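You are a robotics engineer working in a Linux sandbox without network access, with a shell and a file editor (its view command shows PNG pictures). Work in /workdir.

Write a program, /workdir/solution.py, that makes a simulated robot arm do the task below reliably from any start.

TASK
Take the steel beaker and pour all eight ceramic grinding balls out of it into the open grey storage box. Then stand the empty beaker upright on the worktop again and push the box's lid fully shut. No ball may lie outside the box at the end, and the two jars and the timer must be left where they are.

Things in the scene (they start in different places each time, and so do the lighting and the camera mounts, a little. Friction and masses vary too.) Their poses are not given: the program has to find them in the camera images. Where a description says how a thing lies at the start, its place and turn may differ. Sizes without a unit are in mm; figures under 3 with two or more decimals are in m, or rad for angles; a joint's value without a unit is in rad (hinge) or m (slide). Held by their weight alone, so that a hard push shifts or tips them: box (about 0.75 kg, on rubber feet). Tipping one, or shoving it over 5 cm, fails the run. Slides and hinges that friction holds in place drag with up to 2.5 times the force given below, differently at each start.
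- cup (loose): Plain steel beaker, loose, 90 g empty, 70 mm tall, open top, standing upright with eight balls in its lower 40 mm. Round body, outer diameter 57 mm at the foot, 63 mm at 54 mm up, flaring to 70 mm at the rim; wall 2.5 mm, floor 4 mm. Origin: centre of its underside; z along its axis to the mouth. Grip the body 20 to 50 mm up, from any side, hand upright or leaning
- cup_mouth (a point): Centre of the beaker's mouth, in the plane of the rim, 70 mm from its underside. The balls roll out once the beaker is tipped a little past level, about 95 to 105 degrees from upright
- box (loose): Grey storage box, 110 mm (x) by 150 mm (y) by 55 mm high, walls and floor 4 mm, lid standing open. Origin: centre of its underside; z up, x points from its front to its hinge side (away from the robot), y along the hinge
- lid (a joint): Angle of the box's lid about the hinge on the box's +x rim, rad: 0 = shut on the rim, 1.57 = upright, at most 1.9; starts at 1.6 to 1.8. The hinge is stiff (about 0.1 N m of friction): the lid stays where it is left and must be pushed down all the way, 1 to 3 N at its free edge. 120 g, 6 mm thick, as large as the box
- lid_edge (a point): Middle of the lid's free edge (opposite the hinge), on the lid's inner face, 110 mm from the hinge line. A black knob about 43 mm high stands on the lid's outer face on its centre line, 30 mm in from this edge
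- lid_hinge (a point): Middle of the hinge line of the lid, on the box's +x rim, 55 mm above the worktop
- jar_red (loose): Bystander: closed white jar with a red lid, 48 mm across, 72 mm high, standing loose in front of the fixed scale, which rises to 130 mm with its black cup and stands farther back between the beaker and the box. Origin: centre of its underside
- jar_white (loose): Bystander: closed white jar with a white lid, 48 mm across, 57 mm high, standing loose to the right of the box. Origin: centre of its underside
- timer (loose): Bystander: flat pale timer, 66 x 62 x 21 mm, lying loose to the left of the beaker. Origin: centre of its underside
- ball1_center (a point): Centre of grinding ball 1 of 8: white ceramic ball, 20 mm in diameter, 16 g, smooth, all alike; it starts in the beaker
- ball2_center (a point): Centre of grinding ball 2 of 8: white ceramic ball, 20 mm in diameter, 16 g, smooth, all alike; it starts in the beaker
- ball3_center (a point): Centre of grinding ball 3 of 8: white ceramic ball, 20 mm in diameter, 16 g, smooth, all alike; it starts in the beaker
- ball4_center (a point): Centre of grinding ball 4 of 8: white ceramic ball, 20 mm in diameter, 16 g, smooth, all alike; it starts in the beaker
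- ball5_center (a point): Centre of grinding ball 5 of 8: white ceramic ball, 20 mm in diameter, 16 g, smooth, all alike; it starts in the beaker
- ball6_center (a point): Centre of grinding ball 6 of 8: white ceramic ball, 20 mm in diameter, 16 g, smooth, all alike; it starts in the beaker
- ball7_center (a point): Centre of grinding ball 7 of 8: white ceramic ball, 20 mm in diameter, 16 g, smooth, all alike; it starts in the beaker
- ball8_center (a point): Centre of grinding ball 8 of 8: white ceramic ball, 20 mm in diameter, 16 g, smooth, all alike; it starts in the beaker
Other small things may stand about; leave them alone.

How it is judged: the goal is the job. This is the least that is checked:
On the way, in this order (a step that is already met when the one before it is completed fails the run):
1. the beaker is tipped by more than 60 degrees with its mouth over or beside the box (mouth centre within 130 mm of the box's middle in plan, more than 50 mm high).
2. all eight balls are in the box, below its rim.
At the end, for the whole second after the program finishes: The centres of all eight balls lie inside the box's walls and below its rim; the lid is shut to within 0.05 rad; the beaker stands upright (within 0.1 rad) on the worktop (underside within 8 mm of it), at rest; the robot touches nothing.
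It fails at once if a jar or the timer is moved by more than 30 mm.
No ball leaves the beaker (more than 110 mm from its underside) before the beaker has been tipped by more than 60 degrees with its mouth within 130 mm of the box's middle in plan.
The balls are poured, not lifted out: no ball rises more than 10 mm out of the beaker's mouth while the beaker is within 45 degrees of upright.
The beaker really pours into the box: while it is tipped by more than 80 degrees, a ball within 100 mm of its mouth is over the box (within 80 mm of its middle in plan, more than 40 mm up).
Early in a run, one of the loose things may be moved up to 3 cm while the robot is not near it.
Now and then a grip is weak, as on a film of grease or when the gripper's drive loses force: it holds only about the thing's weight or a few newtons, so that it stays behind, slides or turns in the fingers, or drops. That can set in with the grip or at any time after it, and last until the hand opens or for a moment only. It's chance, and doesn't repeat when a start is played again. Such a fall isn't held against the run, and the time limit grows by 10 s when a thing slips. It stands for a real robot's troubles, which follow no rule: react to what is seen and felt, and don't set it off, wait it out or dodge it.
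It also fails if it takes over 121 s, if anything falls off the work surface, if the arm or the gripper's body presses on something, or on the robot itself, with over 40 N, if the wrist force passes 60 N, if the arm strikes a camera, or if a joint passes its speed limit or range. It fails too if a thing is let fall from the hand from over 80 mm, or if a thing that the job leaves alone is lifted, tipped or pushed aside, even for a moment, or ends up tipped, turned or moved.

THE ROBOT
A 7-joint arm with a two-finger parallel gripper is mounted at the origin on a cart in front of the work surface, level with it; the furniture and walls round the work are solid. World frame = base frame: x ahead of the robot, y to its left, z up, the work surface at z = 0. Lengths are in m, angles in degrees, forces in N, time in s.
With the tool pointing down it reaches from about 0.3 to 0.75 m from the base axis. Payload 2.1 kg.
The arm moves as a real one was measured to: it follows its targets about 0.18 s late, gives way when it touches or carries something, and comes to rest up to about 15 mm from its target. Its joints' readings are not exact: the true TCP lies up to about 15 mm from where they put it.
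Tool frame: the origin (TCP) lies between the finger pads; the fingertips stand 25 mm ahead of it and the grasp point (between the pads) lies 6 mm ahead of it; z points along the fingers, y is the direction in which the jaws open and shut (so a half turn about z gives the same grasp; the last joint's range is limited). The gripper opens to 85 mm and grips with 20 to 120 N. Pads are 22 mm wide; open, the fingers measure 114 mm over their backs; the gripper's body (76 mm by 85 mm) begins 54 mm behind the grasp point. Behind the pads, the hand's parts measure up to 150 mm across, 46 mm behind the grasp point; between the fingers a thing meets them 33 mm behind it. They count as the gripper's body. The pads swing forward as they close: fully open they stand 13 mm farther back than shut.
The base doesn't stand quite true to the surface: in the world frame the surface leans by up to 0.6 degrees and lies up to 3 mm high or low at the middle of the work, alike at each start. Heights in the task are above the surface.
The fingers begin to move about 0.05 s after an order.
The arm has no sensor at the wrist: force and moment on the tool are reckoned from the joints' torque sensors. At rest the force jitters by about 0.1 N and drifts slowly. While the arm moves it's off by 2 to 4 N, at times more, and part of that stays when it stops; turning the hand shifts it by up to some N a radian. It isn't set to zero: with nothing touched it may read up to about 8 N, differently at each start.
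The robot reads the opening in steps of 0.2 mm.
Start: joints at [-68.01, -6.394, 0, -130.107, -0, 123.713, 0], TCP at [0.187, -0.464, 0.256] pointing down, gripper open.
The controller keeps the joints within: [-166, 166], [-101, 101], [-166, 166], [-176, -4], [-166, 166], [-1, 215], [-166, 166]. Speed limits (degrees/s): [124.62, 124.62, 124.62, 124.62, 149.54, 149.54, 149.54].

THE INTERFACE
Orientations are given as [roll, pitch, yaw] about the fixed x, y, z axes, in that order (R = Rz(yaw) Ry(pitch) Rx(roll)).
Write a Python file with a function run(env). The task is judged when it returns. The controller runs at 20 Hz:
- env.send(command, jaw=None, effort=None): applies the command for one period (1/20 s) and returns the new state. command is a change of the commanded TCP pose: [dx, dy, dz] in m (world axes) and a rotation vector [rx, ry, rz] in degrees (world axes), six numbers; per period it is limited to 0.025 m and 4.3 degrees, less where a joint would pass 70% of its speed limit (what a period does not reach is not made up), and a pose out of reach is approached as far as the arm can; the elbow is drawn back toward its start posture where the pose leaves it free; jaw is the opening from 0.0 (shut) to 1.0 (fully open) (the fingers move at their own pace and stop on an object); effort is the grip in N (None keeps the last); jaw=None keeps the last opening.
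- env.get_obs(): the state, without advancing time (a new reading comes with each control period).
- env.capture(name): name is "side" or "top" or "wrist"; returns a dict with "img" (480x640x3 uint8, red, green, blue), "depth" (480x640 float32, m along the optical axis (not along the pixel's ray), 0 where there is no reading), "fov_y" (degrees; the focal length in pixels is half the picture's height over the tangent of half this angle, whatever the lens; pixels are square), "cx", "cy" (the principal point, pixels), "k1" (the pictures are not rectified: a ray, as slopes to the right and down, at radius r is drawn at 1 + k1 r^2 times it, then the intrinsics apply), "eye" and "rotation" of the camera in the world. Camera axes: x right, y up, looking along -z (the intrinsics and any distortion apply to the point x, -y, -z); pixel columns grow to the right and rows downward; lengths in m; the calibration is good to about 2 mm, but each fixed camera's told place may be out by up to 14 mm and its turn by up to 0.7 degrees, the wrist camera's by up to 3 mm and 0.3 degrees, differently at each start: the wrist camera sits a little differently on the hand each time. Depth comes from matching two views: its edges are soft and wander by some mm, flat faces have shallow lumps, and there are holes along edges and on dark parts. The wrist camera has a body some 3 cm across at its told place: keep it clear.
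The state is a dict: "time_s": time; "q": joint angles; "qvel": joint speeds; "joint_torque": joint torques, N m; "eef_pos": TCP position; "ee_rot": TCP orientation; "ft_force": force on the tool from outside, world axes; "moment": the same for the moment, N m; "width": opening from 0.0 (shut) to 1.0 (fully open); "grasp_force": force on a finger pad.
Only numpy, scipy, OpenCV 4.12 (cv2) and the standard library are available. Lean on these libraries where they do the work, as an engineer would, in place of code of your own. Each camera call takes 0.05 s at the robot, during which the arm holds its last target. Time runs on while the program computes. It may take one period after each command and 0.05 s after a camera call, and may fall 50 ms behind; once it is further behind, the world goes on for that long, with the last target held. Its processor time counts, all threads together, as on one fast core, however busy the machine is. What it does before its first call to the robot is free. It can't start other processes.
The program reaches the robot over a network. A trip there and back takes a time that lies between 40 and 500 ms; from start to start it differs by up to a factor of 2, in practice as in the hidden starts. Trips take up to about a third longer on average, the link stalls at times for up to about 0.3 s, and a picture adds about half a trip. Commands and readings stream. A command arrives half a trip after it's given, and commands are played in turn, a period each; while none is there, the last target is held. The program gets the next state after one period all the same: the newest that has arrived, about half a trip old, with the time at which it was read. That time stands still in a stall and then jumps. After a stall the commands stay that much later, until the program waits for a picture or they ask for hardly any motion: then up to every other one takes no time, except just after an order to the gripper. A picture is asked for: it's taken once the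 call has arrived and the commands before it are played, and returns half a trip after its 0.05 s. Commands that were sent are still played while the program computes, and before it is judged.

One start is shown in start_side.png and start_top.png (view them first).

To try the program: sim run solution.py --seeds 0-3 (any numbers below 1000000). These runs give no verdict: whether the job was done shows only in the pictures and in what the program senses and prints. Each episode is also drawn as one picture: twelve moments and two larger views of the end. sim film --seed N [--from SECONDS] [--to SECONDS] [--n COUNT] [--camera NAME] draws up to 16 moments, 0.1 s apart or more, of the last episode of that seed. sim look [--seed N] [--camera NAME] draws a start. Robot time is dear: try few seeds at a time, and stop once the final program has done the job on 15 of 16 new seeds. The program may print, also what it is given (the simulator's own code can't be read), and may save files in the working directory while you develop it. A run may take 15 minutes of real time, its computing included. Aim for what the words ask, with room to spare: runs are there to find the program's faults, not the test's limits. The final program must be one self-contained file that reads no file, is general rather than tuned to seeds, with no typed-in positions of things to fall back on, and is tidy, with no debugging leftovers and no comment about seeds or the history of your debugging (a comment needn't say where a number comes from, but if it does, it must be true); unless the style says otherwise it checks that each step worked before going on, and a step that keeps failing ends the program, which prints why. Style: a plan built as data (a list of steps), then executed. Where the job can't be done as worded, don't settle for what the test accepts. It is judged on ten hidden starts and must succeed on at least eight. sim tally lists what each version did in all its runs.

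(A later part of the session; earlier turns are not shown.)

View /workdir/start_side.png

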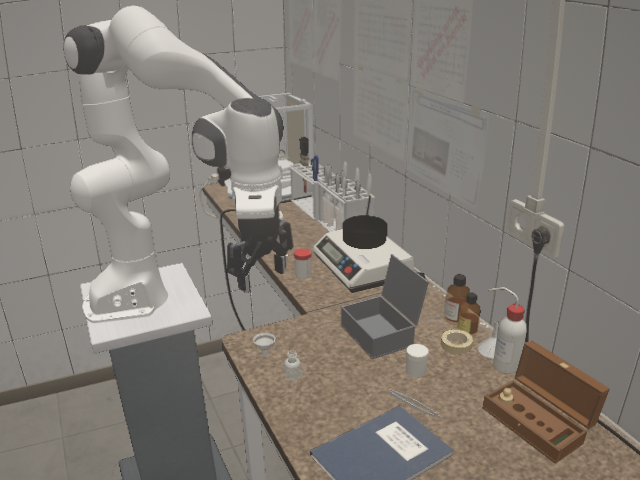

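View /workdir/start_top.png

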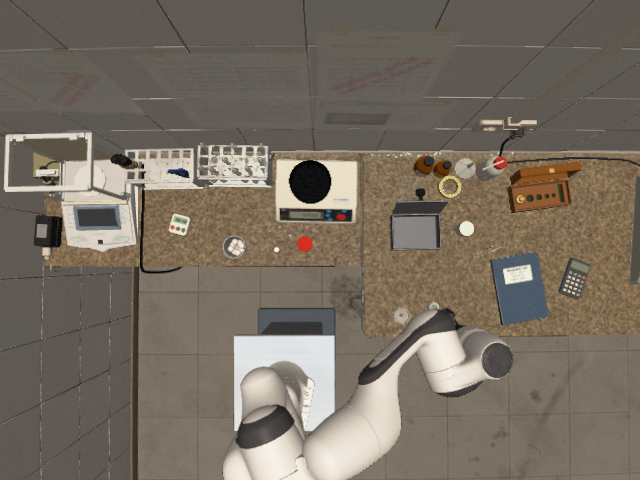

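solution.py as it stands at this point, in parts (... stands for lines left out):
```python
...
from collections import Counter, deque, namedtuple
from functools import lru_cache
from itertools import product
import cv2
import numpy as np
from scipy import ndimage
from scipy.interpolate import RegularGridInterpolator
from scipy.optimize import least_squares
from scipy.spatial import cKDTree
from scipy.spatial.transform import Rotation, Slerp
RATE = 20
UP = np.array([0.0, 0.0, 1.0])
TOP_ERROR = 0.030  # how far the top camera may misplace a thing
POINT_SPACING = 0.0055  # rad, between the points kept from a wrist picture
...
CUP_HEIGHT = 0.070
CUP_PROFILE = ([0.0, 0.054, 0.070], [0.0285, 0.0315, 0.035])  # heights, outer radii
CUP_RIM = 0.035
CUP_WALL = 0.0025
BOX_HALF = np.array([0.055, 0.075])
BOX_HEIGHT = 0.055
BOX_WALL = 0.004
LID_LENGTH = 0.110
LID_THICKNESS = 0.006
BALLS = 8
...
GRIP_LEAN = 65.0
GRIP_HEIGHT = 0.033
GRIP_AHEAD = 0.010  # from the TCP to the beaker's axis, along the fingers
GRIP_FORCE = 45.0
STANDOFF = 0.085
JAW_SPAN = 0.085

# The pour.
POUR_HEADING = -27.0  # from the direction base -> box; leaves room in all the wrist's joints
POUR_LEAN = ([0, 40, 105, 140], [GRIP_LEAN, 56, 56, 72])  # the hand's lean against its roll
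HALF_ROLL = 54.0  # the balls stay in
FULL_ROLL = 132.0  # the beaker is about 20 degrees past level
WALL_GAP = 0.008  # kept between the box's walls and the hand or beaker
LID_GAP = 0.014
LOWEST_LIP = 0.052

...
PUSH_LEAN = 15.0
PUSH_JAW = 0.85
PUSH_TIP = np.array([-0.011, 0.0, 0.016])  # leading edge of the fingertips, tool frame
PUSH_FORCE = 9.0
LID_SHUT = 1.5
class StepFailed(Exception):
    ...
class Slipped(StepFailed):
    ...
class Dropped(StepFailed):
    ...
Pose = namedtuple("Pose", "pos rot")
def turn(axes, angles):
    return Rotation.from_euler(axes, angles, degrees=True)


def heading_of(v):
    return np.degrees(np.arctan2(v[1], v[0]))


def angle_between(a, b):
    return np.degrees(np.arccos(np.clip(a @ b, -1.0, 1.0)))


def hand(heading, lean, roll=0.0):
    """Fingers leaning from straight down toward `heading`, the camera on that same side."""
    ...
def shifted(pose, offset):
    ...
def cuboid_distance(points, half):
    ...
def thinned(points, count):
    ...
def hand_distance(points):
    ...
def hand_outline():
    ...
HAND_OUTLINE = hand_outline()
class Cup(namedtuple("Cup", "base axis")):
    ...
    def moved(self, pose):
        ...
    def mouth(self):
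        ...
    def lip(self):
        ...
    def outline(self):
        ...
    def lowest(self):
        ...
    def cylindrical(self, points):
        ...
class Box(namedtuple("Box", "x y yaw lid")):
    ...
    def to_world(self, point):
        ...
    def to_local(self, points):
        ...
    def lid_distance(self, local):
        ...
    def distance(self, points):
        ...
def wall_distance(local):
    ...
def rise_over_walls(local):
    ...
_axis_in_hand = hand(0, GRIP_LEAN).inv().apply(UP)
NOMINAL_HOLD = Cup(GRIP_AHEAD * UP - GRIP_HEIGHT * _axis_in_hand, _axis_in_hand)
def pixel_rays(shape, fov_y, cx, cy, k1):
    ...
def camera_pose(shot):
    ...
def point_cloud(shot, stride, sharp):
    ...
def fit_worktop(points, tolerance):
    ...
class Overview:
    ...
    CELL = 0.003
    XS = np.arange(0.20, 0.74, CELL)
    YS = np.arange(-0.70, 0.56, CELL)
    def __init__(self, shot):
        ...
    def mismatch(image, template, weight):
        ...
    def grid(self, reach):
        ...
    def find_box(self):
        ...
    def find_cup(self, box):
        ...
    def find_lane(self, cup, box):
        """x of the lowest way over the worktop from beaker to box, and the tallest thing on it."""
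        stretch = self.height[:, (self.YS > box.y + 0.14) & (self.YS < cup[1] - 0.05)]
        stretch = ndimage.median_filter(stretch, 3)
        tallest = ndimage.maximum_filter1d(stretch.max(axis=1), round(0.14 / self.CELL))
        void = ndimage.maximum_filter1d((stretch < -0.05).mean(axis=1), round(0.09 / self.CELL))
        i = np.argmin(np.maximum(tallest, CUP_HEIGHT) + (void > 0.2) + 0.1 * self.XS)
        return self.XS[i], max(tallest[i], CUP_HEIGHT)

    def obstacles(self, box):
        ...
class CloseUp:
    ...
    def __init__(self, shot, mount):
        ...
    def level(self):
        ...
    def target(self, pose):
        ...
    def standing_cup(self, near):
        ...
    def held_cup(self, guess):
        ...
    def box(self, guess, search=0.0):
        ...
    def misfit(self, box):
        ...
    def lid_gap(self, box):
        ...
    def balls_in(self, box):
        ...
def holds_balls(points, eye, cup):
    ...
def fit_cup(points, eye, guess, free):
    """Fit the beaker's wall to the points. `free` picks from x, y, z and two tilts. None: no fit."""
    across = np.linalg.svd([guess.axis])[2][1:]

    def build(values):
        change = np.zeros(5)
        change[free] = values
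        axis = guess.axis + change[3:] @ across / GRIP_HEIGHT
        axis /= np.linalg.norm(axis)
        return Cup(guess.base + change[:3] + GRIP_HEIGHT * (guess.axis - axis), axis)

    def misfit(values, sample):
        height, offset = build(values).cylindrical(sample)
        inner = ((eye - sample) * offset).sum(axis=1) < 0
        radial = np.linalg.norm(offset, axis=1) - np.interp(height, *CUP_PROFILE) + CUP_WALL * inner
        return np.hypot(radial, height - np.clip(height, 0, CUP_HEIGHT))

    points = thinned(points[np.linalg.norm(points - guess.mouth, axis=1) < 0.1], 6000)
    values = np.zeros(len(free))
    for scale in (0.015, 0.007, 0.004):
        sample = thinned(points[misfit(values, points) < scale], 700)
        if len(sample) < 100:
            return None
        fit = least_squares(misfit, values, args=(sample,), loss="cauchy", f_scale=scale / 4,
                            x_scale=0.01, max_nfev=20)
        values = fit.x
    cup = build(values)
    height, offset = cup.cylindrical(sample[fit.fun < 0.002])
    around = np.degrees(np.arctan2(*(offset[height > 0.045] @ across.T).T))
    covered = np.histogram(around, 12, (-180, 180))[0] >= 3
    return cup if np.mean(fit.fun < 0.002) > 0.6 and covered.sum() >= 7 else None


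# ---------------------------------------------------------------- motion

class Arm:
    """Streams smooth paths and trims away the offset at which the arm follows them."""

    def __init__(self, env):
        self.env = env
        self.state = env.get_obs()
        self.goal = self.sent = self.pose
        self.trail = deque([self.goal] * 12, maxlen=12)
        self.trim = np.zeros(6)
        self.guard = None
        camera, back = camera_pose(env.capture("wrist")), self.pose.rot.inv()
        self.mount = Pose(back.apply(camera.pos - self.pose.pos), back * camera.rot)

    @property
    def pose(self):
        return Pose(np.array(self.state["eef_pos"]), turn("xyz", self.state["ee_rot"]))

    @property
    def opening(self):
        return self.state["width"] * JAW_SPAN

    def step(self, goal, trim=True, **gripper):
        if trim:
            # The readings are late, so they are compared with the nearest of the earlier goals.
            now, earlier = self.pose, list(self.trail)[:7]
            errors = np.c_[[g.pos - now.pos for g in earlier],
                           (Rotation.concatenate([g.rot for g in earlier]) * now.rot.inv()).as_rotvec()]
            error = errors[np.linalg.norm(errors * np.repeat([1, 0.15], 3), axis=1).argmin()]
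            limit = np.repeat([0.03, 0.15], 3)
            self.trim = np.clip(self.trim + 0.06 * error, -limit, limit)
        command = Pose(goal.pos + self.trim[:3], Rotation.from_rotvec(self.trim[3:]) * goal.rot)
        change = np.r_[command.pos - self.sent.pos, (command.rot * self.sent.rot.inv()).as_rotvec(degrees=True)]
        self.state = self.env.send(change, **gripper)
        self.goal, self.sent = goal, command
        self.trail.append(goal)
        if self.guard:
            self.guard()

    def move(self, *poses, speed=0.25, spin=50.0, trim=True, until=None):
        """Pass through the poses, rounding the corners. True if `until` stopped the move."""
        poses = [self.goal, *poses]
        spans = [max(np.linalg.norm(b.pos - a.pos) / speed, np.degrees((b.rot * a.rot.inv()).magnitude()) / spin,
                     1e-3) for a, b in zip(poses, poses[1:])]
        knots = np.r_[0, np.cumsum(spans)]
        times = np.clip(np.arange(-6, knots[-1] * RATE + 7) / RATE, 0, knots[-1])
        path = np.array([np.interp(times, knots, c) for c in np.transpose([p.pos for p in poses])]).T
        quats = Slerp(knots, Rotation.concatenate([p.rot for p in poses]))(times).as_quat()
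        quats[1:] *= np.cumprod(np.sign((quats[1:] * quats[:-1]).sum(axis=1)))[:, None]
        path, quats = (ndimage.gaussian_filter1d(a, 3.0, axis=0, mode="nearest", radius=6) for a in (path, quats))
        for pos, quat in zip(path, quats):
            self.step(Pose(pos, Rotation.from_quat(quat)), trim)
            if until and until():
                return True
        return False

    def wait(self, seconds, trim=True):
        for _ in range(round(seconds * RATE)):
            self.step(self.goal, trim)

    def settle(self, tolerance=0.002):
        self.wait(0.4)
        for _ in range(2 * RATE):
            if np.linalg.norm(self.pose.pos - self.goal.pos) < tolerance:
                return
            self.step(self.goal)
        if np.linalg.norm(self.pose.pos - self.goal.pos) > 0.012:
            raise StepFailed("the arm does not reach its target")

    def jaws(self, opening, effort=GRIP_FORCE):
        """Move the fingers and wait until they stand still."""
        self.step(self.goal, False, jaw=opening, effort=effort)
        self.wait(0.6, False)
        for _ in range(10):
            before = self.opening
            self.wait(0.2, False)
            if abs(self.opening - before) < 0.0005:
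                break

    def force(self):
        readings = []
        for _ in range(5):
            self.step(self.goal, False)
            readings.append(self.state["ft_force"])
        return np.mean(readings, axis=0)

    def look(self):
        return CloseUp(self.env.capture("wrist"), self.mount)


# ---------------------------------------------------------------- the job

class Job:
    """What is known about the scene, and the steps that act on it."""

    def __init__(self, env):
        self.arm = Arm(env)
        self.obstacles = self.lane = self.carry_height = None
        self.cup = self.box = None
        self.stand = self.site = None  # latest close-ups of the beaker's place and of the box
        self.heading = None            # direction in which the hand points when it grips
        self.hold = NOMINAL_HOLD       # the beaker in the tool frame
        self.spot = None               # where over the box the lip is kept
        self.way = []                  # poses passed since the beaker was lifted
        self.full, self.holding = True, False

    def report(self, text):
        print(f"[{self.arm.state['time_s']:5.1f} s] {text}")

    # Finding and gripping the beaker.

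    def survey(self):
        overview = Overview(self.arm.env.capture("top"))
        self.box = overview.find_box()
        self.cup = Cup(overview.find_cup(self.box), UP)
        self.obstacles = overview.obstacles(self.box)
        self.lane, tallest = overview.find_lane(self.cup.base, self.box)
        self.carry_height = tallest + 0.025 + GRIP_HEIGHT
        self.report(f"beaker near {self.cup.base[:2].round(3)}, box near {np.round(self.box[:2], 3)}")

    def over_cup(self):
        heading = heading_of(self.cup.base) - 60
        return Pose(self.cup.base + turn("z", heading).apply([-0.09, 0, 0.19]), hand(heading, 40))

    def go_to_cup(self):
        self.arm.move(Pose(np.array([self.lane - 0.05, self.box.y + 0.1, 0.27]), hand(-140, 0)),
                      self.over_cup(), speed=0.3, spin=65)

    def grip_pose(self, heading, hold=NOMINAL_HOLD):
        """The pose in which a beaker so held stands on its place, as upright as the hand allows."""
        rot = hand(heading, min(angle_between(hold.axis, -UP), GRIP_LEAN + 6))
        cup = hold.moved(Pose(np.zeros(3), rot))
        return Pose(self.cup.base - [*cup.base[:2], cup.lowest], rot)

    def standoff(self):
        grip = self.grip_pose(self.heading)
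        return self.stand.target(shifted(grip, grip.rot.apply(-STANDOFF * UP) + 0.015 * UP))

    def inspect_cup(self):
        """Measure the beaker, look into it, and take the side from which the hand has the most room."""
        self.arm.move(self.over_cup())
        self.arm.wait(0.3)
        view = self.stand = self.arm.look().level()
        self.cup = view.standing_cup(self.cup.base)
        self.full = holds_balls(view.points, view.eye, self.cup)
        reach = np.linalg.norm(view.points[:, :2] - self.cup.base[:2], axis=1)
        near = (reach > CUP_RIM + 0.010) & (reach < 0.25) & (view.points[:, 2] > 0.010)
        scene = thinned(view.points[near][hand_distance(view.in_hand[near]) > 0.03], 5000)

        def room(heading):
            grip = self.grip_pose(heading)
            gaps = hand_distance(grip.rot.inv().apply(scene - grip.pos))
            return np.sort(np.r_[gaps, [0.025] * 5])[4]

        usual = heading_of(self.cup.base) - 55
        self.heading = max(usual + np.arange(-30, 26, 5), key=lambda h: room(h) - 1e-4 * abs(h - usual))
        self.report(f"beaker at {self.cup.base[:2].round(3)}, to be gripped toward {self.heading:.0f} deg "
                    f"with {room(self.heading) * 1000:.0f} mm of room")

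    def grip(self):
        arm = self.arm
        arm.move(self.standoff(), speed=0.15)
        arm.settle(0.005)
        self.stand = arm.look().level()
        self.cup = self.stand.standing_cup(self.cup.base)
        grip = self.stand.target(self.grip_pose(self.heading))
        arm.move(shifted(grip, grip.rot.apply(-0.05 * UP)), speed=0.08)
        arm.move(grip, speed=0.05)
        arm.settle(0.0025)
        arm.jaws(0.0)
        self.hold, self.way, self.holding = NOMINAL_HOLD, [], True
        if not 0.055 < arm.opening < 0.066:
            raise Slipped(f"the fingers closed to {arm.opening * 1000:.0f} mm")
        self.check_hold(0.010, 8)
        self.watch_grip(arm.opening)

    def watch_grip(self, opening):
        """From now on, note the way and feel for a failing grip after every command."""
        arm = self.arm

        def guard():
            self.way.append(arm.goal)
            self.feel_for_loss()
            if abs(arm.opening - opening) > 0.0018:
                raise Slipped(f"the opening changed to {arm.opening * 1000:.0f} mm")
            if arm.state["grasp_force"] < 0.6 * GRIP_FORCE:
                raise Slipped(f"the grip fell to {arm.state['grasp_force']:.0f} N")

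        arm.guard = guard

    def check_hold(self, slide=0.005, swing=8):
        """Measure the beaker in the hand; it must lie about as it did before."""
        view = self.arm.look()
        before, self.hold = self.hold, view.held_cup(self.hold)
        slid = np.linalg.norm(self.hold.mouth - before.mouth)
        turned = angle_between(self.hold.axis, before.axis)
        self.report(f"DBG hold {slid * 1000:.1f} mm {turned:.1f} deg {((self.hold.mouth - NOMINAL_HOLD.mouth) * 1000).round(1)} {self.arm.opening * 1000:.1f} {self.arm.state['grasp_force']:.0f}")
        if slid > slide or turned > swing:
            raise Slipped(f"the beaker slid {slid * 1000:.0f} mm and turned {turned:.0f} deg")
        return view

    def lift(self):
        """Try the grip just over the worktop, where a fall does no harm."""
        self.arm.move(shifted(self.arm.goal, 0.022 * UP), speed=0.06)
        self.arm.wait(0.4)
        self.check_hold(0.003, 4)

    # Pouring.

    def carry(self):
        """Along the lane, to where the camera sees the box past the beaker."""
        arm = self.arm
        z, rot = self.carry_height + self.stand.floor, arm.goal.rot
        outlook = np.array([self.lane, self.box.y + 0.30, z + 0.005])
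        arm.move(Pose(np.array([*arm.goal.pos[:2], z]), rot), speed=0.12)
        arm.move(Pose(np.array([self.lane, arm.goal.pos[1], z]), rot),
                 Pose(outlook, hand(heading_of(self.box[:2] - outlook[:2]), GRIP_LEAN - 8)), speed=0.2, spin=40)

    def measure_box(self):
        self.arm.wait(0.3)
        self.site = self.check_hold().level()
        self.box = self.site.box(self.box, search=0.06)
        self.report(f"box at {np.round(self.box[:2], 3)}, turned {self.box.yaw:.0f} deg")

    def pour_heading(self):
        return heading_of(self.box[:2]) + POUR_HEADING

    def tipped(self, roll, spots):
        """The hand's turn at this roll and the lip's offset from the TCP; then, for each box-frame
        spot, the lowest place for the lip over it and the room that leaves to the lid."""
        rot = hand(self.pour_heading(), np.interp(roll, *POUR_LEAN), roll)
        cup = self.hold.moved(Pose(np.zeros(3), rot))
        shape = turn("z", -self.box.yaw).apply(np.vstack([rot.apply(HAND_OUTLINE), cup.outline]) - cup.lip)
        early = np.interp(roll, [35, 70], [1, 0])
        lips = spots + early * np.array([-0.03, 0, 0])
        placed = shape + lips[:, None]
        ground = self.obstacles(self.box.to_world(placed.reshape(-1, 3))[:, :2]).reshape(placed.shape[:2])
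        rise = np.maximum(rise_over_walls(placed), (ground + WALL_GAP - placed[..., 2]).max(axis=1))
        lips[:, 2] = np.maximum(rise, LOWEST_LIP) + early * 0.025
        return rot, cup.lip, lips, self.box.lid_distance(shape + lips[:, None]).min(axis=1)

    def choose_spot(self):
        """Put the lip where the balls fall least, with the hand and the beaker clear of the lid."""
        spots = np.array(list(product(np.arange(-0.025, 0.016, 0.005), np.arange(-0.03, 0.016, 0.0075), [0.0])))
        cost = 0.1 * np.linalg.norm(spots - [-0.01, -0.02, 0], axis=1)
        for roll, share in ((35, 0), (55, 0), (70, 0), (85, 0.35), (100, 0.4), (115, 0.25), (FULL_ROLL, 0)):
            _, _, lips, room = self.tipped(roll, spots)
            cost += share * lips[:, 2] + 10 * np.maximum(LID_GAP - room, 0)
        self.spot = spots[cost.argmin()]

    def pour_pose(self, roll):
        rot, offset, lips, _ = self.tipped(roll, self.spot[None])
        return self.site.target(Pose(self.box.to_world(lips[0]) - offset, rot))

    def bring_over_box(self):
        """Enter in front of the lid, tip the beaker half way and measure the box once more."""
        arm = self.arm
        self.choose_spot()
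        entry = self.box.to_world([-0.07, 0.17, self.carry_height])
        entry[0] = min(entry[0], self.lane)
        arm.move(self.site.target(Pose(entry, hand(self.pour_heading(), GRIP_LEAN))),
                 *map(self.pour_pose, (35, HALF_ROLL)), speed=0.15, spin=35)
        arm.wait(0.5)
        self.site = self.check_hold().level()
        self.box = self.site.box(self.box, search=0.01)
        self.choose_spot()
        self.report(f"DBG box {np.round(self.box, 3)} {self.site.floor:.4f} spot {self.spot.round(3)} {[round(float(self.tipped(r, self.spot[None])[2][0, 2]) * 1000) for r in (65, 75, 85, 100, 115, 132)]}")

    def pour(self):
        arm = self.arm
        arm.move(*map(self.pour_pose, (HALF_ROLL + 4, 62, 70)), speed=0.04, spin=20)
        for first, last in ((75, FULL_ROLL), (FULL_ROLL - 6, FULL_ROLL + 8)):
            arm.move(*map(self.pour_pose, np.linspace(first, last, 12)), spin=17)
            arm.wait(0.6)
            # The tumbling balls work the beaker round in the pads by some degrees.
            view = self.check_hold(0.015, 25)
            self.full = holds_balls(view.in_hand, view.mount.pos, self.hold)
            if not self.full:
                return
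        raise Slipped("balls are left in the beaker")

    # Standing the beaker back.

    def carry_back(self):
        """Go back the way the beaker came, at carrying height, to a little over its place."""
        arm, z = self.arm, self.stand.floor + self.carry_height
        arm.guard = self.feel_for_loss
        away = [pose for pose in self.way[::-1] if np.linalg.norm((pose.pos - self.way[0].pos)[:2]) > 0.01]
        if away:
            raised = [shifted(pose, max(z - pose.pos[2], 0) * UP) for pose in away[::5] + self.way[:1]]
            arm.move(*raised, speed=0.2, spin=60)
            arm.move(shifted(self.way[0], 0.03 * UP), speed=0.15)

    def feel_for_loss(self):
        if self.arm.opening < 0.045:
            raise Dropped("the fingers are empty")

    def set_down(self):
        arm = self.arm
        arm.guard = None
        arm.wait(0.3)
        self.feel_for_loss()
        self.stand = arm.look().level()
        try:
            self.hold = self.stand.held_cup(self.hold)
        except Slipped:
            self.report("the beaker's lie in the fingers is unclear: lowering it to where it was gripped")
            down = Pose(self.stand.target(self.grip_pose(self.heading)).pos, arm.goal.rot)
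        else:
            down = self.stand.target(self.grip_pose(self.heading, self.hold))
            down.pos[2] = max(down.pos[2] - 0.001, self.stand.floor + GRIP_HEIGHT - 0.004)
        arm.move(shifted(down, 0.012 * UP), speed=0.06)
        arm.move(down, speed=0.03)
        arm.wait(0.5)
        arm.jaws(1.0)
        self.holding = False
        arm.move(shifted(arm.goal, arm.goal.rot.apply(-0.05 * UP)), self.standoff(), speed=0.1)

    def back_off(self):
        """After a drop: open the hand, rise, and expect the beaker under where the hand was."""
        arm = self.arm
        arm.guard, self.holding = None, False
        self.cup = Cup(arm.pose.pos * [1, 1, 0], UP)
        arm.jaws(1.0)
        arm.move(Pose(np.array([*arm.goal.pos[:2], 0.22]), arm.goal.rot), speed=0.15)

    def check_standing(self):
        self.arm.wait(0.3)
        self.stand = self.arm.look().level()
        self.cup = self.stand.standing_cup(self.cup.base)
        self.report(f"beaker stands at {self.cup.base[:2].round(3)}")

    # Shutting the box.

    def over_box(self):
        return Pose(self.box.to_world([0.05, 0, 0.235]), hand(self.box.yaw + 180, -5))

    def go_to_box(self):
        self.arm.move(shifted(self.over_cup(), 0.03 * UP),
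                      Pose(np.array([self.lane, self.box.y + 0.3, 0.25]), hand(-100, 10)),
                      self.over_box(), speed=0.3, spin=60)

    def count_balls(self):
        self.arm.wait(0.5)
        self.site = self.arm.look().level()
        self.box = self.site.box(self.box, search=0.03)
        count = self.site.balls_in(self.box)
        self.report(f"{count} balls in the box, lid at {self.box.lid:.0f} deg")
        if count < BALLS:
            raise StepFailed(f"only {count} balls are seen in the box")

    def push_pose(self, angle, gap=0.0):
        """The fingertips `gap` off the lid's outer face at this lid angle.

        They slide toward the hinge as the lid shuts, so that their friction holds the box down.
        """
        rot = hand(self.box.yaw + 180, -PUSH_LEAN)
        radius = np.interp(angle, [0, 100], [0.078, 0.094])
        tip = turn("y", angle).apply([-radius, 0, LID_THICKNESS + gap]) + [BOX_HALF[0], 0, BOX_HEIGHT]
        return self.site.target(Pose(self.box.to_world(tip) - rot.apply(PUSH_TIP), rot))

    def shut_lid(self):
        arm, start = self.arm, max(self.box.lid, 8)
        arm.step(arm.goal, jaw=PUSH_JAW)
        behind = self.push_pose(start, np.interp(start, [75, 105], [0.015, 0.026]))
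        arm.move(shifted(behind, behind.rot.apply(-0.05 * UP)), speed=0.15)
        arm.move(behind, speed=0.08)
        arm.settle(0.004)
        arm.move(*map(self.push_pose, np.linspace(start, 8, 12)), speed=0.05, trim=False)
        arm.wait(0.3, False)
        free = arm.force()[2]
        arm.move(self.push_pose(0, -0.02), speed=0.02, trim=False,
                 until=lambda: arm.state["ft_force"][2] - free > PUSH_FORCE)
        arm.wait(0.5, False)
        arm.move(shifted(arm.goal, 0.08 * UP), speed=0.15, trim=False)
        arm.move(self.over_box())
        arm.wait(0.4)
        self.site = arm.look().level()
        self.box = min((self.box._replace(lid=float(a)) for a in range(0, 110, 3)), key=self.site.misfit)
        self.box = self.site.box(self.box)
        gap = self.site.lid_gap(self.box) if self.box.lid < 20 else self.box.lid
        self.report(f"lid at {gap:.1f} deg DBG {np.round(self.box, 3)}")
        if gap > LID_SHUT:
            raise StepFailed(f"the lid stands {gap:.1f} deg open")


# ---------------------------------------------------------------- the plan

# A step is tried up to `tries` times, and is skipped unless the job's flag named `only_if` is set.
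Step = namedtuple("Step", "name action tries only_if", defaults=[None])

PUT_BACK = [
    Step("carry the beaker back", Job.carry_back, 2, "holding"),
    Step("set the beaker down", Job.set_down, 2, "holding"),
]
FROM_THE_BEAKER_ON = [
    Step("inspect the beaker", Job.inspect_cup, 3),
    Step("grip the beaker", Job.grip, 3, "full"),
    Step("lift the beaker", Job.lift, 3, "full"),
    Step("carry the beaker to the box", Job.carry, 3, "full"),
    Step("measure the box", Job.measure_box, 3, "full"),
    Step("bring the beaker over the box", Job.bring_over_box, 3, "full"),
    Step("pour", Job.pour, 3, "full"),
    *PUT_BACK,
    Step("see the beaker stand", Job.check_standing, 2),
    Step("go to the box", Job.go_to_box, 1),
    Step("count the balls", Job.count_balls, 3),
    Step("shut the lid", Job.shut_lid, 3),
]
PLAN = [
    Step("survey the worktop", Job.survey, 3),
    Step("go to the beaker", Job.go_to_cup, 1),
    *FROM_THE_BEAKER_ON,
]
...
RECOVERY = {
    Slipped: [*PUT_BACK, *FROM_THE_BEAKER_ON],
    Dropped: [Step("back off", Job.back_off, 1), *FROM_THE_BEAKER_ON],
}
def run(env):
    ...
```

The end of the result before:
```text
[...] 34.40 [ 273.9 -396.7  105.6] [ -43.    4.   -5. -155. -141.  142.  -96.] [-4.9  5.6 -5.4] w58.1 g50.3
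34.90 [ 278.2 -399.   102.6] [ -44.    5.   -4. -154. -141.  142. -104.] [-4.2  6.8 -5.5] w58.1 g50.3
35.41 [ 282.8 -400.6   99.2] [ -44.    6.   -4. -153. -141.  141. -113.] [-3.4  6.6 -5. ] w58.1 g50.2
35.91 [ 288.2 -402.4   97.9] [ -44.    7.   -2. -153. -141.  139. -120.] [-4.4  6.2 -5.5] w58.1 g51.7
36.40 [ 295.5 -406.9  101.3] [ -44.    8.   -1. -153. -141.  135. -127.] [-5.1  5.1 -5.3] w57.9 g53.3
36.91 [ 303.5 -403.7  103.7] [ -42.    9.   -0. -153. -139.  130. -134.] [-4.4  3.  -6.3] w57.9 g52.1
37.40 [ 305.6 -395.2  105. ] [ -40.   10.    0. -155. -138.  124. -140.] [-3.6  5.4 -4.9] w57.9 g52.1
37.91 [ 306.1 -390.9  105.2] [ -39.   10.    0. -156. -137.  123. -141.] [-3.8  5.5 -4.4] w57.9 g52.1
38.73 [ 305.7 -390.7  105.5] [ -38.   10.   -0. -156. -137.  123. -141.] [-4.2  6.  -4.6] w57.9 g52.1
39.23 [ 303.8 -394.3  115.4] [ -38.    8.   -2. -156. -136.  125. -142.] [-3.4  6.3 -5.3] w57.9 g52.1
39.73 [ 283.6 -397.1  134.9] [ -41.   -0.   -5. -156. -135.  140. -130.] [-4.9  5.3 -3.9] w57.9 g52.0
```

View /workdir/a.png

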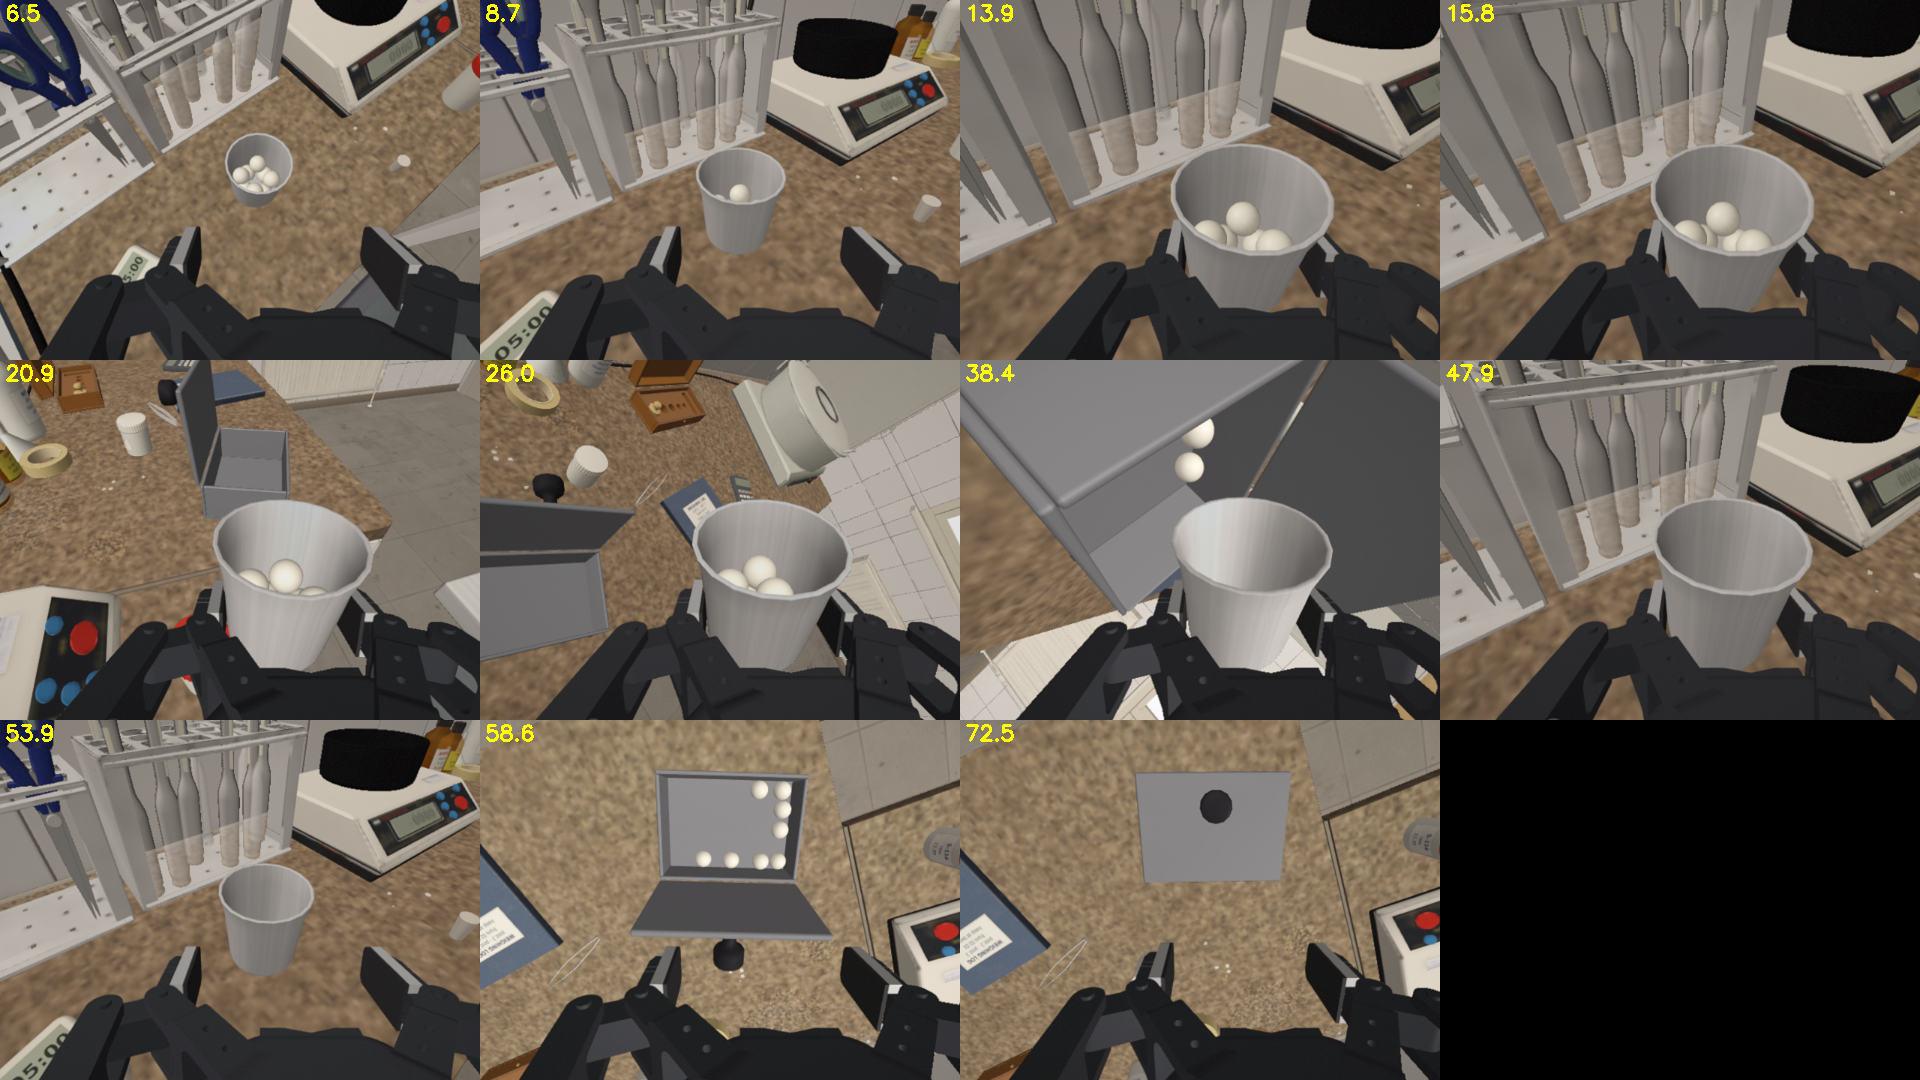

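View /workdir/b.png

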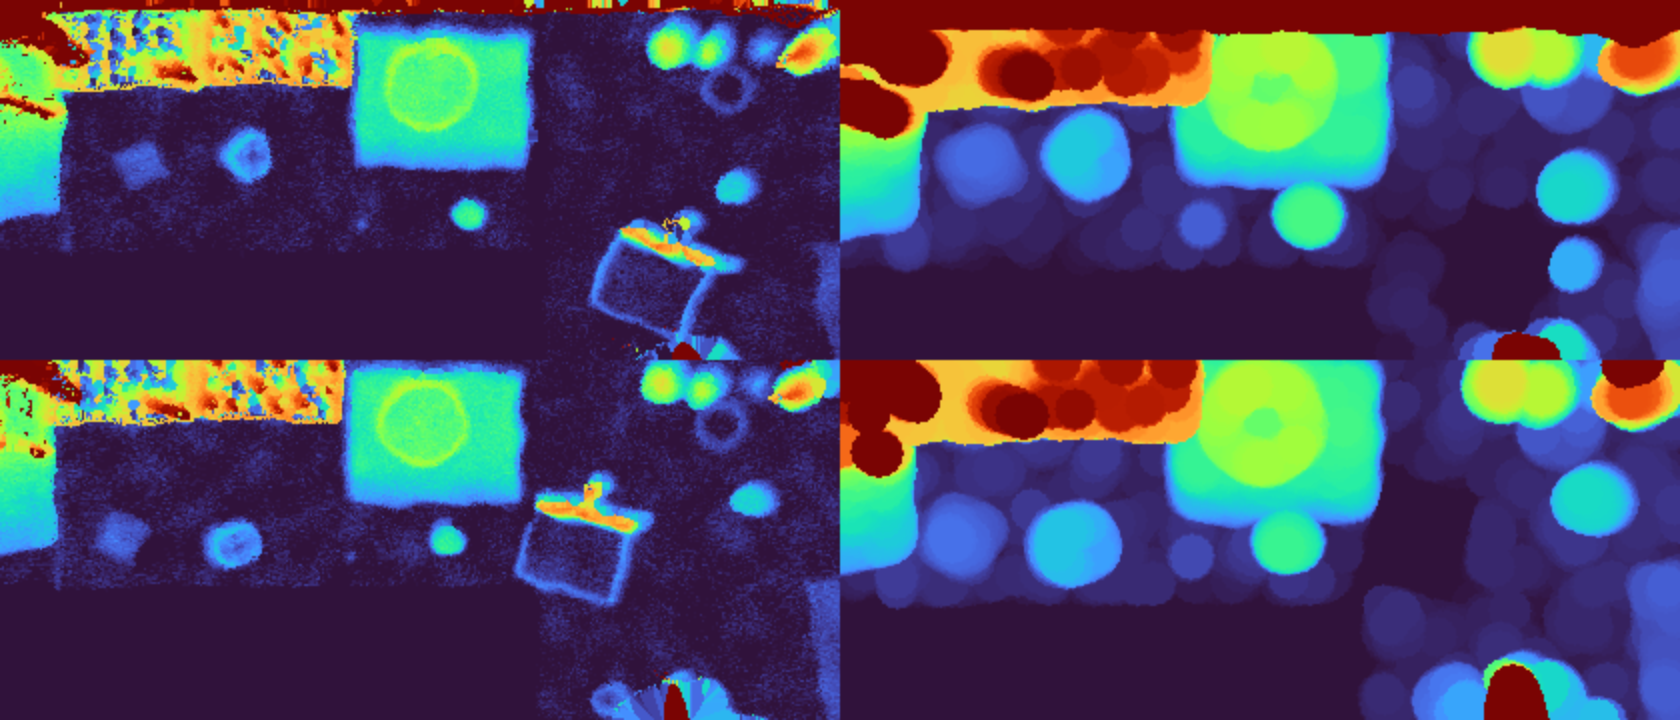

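```bash
cd /workdir; cat > ed.py <<'E'
s=open('solution.py').read()
def rep(a,b):
    global s
    assert s.count(a)==1,a
    s=s.replace(a,b)
def between(a,b,new):
    global s
    i=s.index(a);j=s.index(b,i) if b else len(s);s=s[:i]+new+s[j:]
rep('round(0.09 / self.CELL)','round(0.13 / self.CELL)')
rep('''        self.obstacles = overview.obstacles(self.box)
''','')
rep('''        self.report(f"beaker near {self.cup.base[:2].round(3)}, box near {np.round(self.box[:2], 3)}")
''','''        self.report(f"beaker near {self.cup.base[:2].round(3)} DBG {self.lane:.3f} {tallest:.3f}")

    def survey_box(self):
        """With the arm out of the way, map the box and what stands round it."""
        overview = Overview(self.arm.env.capture("top"))
        self.box = overview.find_box()
        self.obstacles = overview.obstacles(self.box)
        self.report(f"box near {np.round(self.box[:2], 3)}")
''')
rep('''    Step("go to the beaker", Job.go_to_cup, 1),
''','''    Step("go to the beaker", Job.go_to_cup, 1),
    Step("survey the box", Job.survey_box, 3),
''')
rep('''np.array([self.lane - 0.05, self.box.y + 0.1, 0.27]), hand(-140, 0)),
''','''np.array([self.lane, -0.25, 0.27]), hand(-140, 0)),
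                      Pose(np.array([self.lane, 0.0, 0.24]), hand(-90, 25)),
''')
rep('''        self.arm.move(self.over_cup())
        self.arm.wait(0.3)
''','''        self.arm.move(self.over_cup())
''')
rep('slide=0.005, swing=8','slide=0.003, swing=4')
rep('self.check_hold(0.003, 4)','self.check_hold()')
rep('POUR_HEADING = -27.0  # from the direction base -> box; leaves room in all the wrist\'s joints','''# The hand's heading, off the direction from base to box, against their distance: this keeps
# the elbow and the wrist's joints off their limits.
POUR_HEADING = ([0.44, 0.56], [-42.0, -27.0])''')
rep('heading_of(self.box[:2]) + POUR_HEADING','heading_of(self.box[:2]) + np.interp(np.hypot(*self.box[:2]), *POUR_HEADING)')
open('solution.py','w').write(s)
E
python3 ed.py; cat > k6.py <<'E'
from solution import *
import solution,k3,kin,sys
np.set_printoptions(precision=0,suppress=True,linewidth=200)
class Env:
    def __init__(s):s.q=kin.Q0.copy();s.p,s.R,_,_=kin.fk(s.q);s.Q=[];s.e=0;s.t=0
    def get_obs(s):return dict(eef_pos=s.p,ee_rot=Rotation.from_matrix(s.R).as_euler('xyz',degrees=True),time_s=s.t,width=.7,grasp_force=50,ft_force=np.zeros(3))
    def capture(s,n):return dict(eye=s.p,rotation=[0,0,0])
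    def send(s,c,**k):
        s.p=s.p+c[:3];s.R=Rotation.from_rotvec(c[3:],degrees=True).as_matrix()@s.R;s.q,e=k3.step(s.q,s.p,s.R);s.Q.append(np.degrees(s.q));s.e=max(s.e,e);s.t+=.05;return s.get_obs()
class V:
    floor=0;in_hand=points=eye=None;mount=Pose(0,0)
    def __init__(s,j):s.j=j
    def level(s):return s
    def target(s,p):return p
    def standing_cup(s,n):return s.j.cup
    def held_cup(s,g):return g
    def box(s,b,search=0):return b
    def balls_in(s,b):return 8
    def misfit(s,b):return b.lid
    def lid_gap(s,b):return 0
solution.holds_balls=lambda *a:False
_st=Arm.step;Arm.step=lambda s,g,trim=True,**k:_st(s,g,False,**k)
def go(cup,b,rel=-55):
    env=Env();j=Job(env);j.report=lambda t:0;j.arm.look=lambda:V(j);j.cup=Cup(np.array([*cup,0]),UP);j.box=Box(*b,100);j.lane=.435;j.carry_height=.133;j.stand=V(j);j.heading=heading_of(cup)+rel
    j.obstacles=lambda p:np.zeros(len(p));out=''
    for f in'go_to_cup grip lift carry measure_box bring_over_box pour carry_back set_down go_to_box count_balls shut_lid'.split():
        n=len(env.Q);env.e=0;getattr(j,f)();Q=np.array(env.Q[n-1 if n else 0:])
        m=np.minimum(Q-np.degrees(kin.LO),np.degrees(kin.HI)-Q).min(0);v=(np.abs(np.diff(Q,axis=0)).max(0)*20/[124.6,124.6,124.6,124.6,149.5,149.5,149.5])
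        if m.min()<12:out+=f' {f}:j{m.argmin()+1}m{m.min():.0f}'
        if v.max()>.62:out+=f' {f}:j{v.argmax()+1}v{v.max():.2f}'
        if env.e>.002:out+=f' {f}:e{env.e:.3f}'
        if f=='pour':out+=f' [lid {min(j.tipped(r,j.spot[None])[3][0] for r in(35,55,70,85,100,115,132))*1000:.0f} z {j.tipped(85,j.spot[None])[2][0,2]*1000:.0f}]'
    print(cup,rel,b,round(env.t),out)
cups=[((.41,.06),-55),((.41,.33),-85),((.58,.1),-35),((.57,.31),-30),((.41,.1),-30)]
k=0
for b in[(.31,-.32),(.31,-.47),(.42,-.32),(.56,-.32),(.55,-.46)]:
    for yaw in(-27,-8,12):
        c,r=cups[k%5];k+=1;go(c,(*b,yaw),r)
E
python3 k6.py
```

```text
(0.41, 0.06) -55 (0.31, -0.32, -27) 55  bring_over_box:j4m5 pour:j4m9 [lid 17 z 75] carry_back:j4m6
(0.41, 0.33) -85 (0.31, -0.32, -8) 57  bring_over_box:j4m1 pour:j4m10 [lid 33 z 77] carry_back:j4m1
(0.58, 0.1) -35 (0.31, -0.32, 12) 57  bring_over_box:j4m-5 pour:j4m9 [lid 17 z 75] carry_back:j4m-5 go_to_box:j5v0.75
(0.57, 0.31) -30 (0.31, -0.47, -27) 60  [lid 18 z 75] go_to_box:j5v0.81
(0.41, 0.1) -30 (0.31, -0.47, -8) 57  grip:j4m4 grip:j5v0.75 carry:j4m8 bring_over_box:j4m7 [lid 32 z 78] carry_back:j4m8 set_down:j4m4 go_to_box:j4m4 go_to_box:j5v0.69
(0.41, 0.06) -55 (0.31, -0.47, 12) 55  bring_over_box:j4m2 [lid 15 z 75] carry_back:j4m4
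(0.41, 0.33) -85 (0.42, -0.32, -27) 56  [lid 15 z 61]
(0.58, 0.1) -35 (0.42, -0.32, -8) 55  bring_over_box:j4m12 [lid 17 z 76] carry_back:j4m12 go_to_box:j5v0.75
(0.57, 0.31) -30 (0.42, -0.32, 12) 58  bring_over_box:j4m4 [lid 33 z 76] carry_back:j4m5 go_to_box:j5v0.81
(0.41, 0.1) -30 (0.56, -0.32, -27) 54  grip:j4m4 grip:j5v0.75 carry:j4m8 [lid 20 z 60] carry_back:j4m8 set_down:j4m4 go_to_box:j4m4 go_to_box:j5v0.69
(0.41, 0.06) -55 (0.56, -0.32, -8) 52  [lid 18 z 68]
(0.41, 0.33) -85 (0.56, -0.32, 12) 56  [lid 37 z 75]
(0.58, 0.1) -35 (0.55, -0.46, -27) 55  pour:j7m10 [lid 15 z 61] carry_back:j7m9 go_to_box:j5v0.74
(0.57, 0.31) -30 (0.55, -0.46, -8) 58  pour:j7m10 [lid 17 z 76] carry_back:j7m10 go_to_box:j5v0.81
(0.41, 0.1) -30 (0.55, -0.46, 12) 54  grip:j4m4 grip:j5v0.75 carry:j4m8 pour:j7m11 [lid 33 z 77] carry_back:j4m8 set_down:j4m4 go_to_box:j4m4 go_to_box:j5v0.69
```

```bash
cd /workdir; cat > ed.py <<'E'
s=open('solution.py').read()
def rep(a,b):
    global s
    assert s.count(a)==1,a
    s=s.replace(a,b)
def between(a,b,new):
    global s
    i=s.index(a);j=s.index(b,i) if b else len(s);s=s[:i]+new+s[j:]
between("# The hand's heading, off the","POUR_LEAN =","")
rep('''# The pour.
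''','''# A leaning hand heads to the right of the line from the base to its target, the more so the
# nearer the target: (distances, angles). This keeps the elbow and the wrist off their limits.
GRIP_SLANT = ([0.42, 0.55], [55.0, 30.0])  # at the least
ENTRY_SLANT = ([0.30, 0.50], [90.0, 45.0])
POUR_SLANT = ([0.44, 0.56], [45.0, 27.0])

# The pour.
''')
rep('''def angle_between''','''def slanted(target, slant):
    return heading_of(target) - np.interp(np.hypot(*target[:2]), *slant)


def angle_between''')
between('''    def pour_heading''','''    def tipped''','')
rep('hand(self.pour_heading(), np.interp','hand(slanted(self.box, POUR_SLANT), np.interp')
rep('hand(self.pour_heading(), GRIP_LEAN)','hand(slanted(entry, ENTRY_SLANT), GRIP_LEAN)')
rep('[-0.07, 0.17, self.carry_height]','[-0.04, 0.17, self.carry_height]')
rep('''        usual = heading_of(self.cup.base) - 55
        self.heading = max(usual + np.arange(-30, 26, 5), key=lambda h: room(h) - 1e-4 * abs(h - usual))
''','''        usual = heading_of(self.cup.base) - 57
        headings = np.linspace(usual - 30, slanted(self.cup.base, GRIP_SLANT), 12)
        self.heading = max(headings, key=lambda h: room(h) - 1e-4 * abs(h - usual))
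''')
rep('arm.move(self.standoff(), speed=0.15)','arm.move(self.standoff(), speed=0.15, spin=35)')
rep('''        self.arm.move(shifted(self.over_cup(), 0.03 * UP),
                      Pose(np.array([self.lane, self.box.y + 0.3, 0.25]), hand(-100, 10)),
                      self.over_box(), speed=0.3, spin=60)''','''        self.arm.move(self.over_cup(), speed=0.15, spin=35)
        self.arm.move(Pose(np.array([self.lane, self.box.y + 0.3, 0.25]), hand(-100, 10)),
                      self.over_box(), speed=0.3, spin=60)''')
rep('''the most room."""
        self.arm.move(self.over_cup())''','''the most room."""
        self.arm.move(self.over_cup(), speed=0.15, spin=35)''')
open('solution.py','w').write(s)
E
python3 ed.py; sed -i 's/((.41,.1),-30)/((.46,.1),-45)/; s/(.55,-.46)\]/(.55,-.46),(.4,-.46)]/' k6.py; python3 k6.py
```

```text
(0.41, 0.06) -55 (0.31, -0.32, -27) 56  bring_over_box:j4m7 pour:j4m10 [lid 17 z 77] carry_back:j4m8
(0.41, 0.33) -85 (0.31, -0.32, -8) 58  bring_over_box:j4m7 pour:j4m11 [lid 33 z 76] carry_back:j4m7
(0.58, 0.1) -35 (0.31, -0.32, 12) 59  bring_over_box:j4m6 pour:j4m8 [lid 15 z 76] carry_back:j4m6
(0.57, 0.31) -30 (0.31, -0.47, -27) 61  [lid 18 z 75]
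(0.46, 0.1) -45 (0.31, -0.47, -8) 57  [lid 32 z 78]
(0.41, 0.06) -55 (0.31, -0.47, 12) 57  [lid 15 z 75]
(0.41, 0.33) -85 (0.42, -0.32, -27) 58  [lid 15 z 60]
(0.58, 0.1) -35 (0.42, -0.32, -8) 57  [lid 17 z 76]
(0.57, 0.31) -30 (0.42, -0.32, 12) 59  [lid 33 z 76]
(0.46, 0.1) -45 (0.56, -0.32, -27) 54  [lid 20 z 60]
(0.41, 0.06) -55 (0.56, -0.32, -8) 53  [lid 18 z 68]
(0.41, 0.33) -85 (0.56, -0.32, 12) 58  [lid 37 z 75]
(0.58, 0.1) -35 (0.55, -0.46, -27) 57  pour:j7m10 [lid 15 z 61] carry_back:j7m9
(0.57, 0.31) -30 (0.55, -0.46, -8) 60  pour:j7m10 [lid 17 z 76] carry_back:j7m10
(0.46, 0.1) -45 (0.55, -0.46, 12) 55  pour:j7m11 [lid 33 z 77] carry_back:j7m11
(0.41, 0.06) -55 (0.4, -0.46, -27) 55  [lid 18 z 70]
(0.41, 0.33) -85 (0.4, -0.46, -8) 60  [lid 37 z 75]
(0.58, 0.1) -35 (0.4, -0.46, 12) 58  [lid 28 z 75]
```

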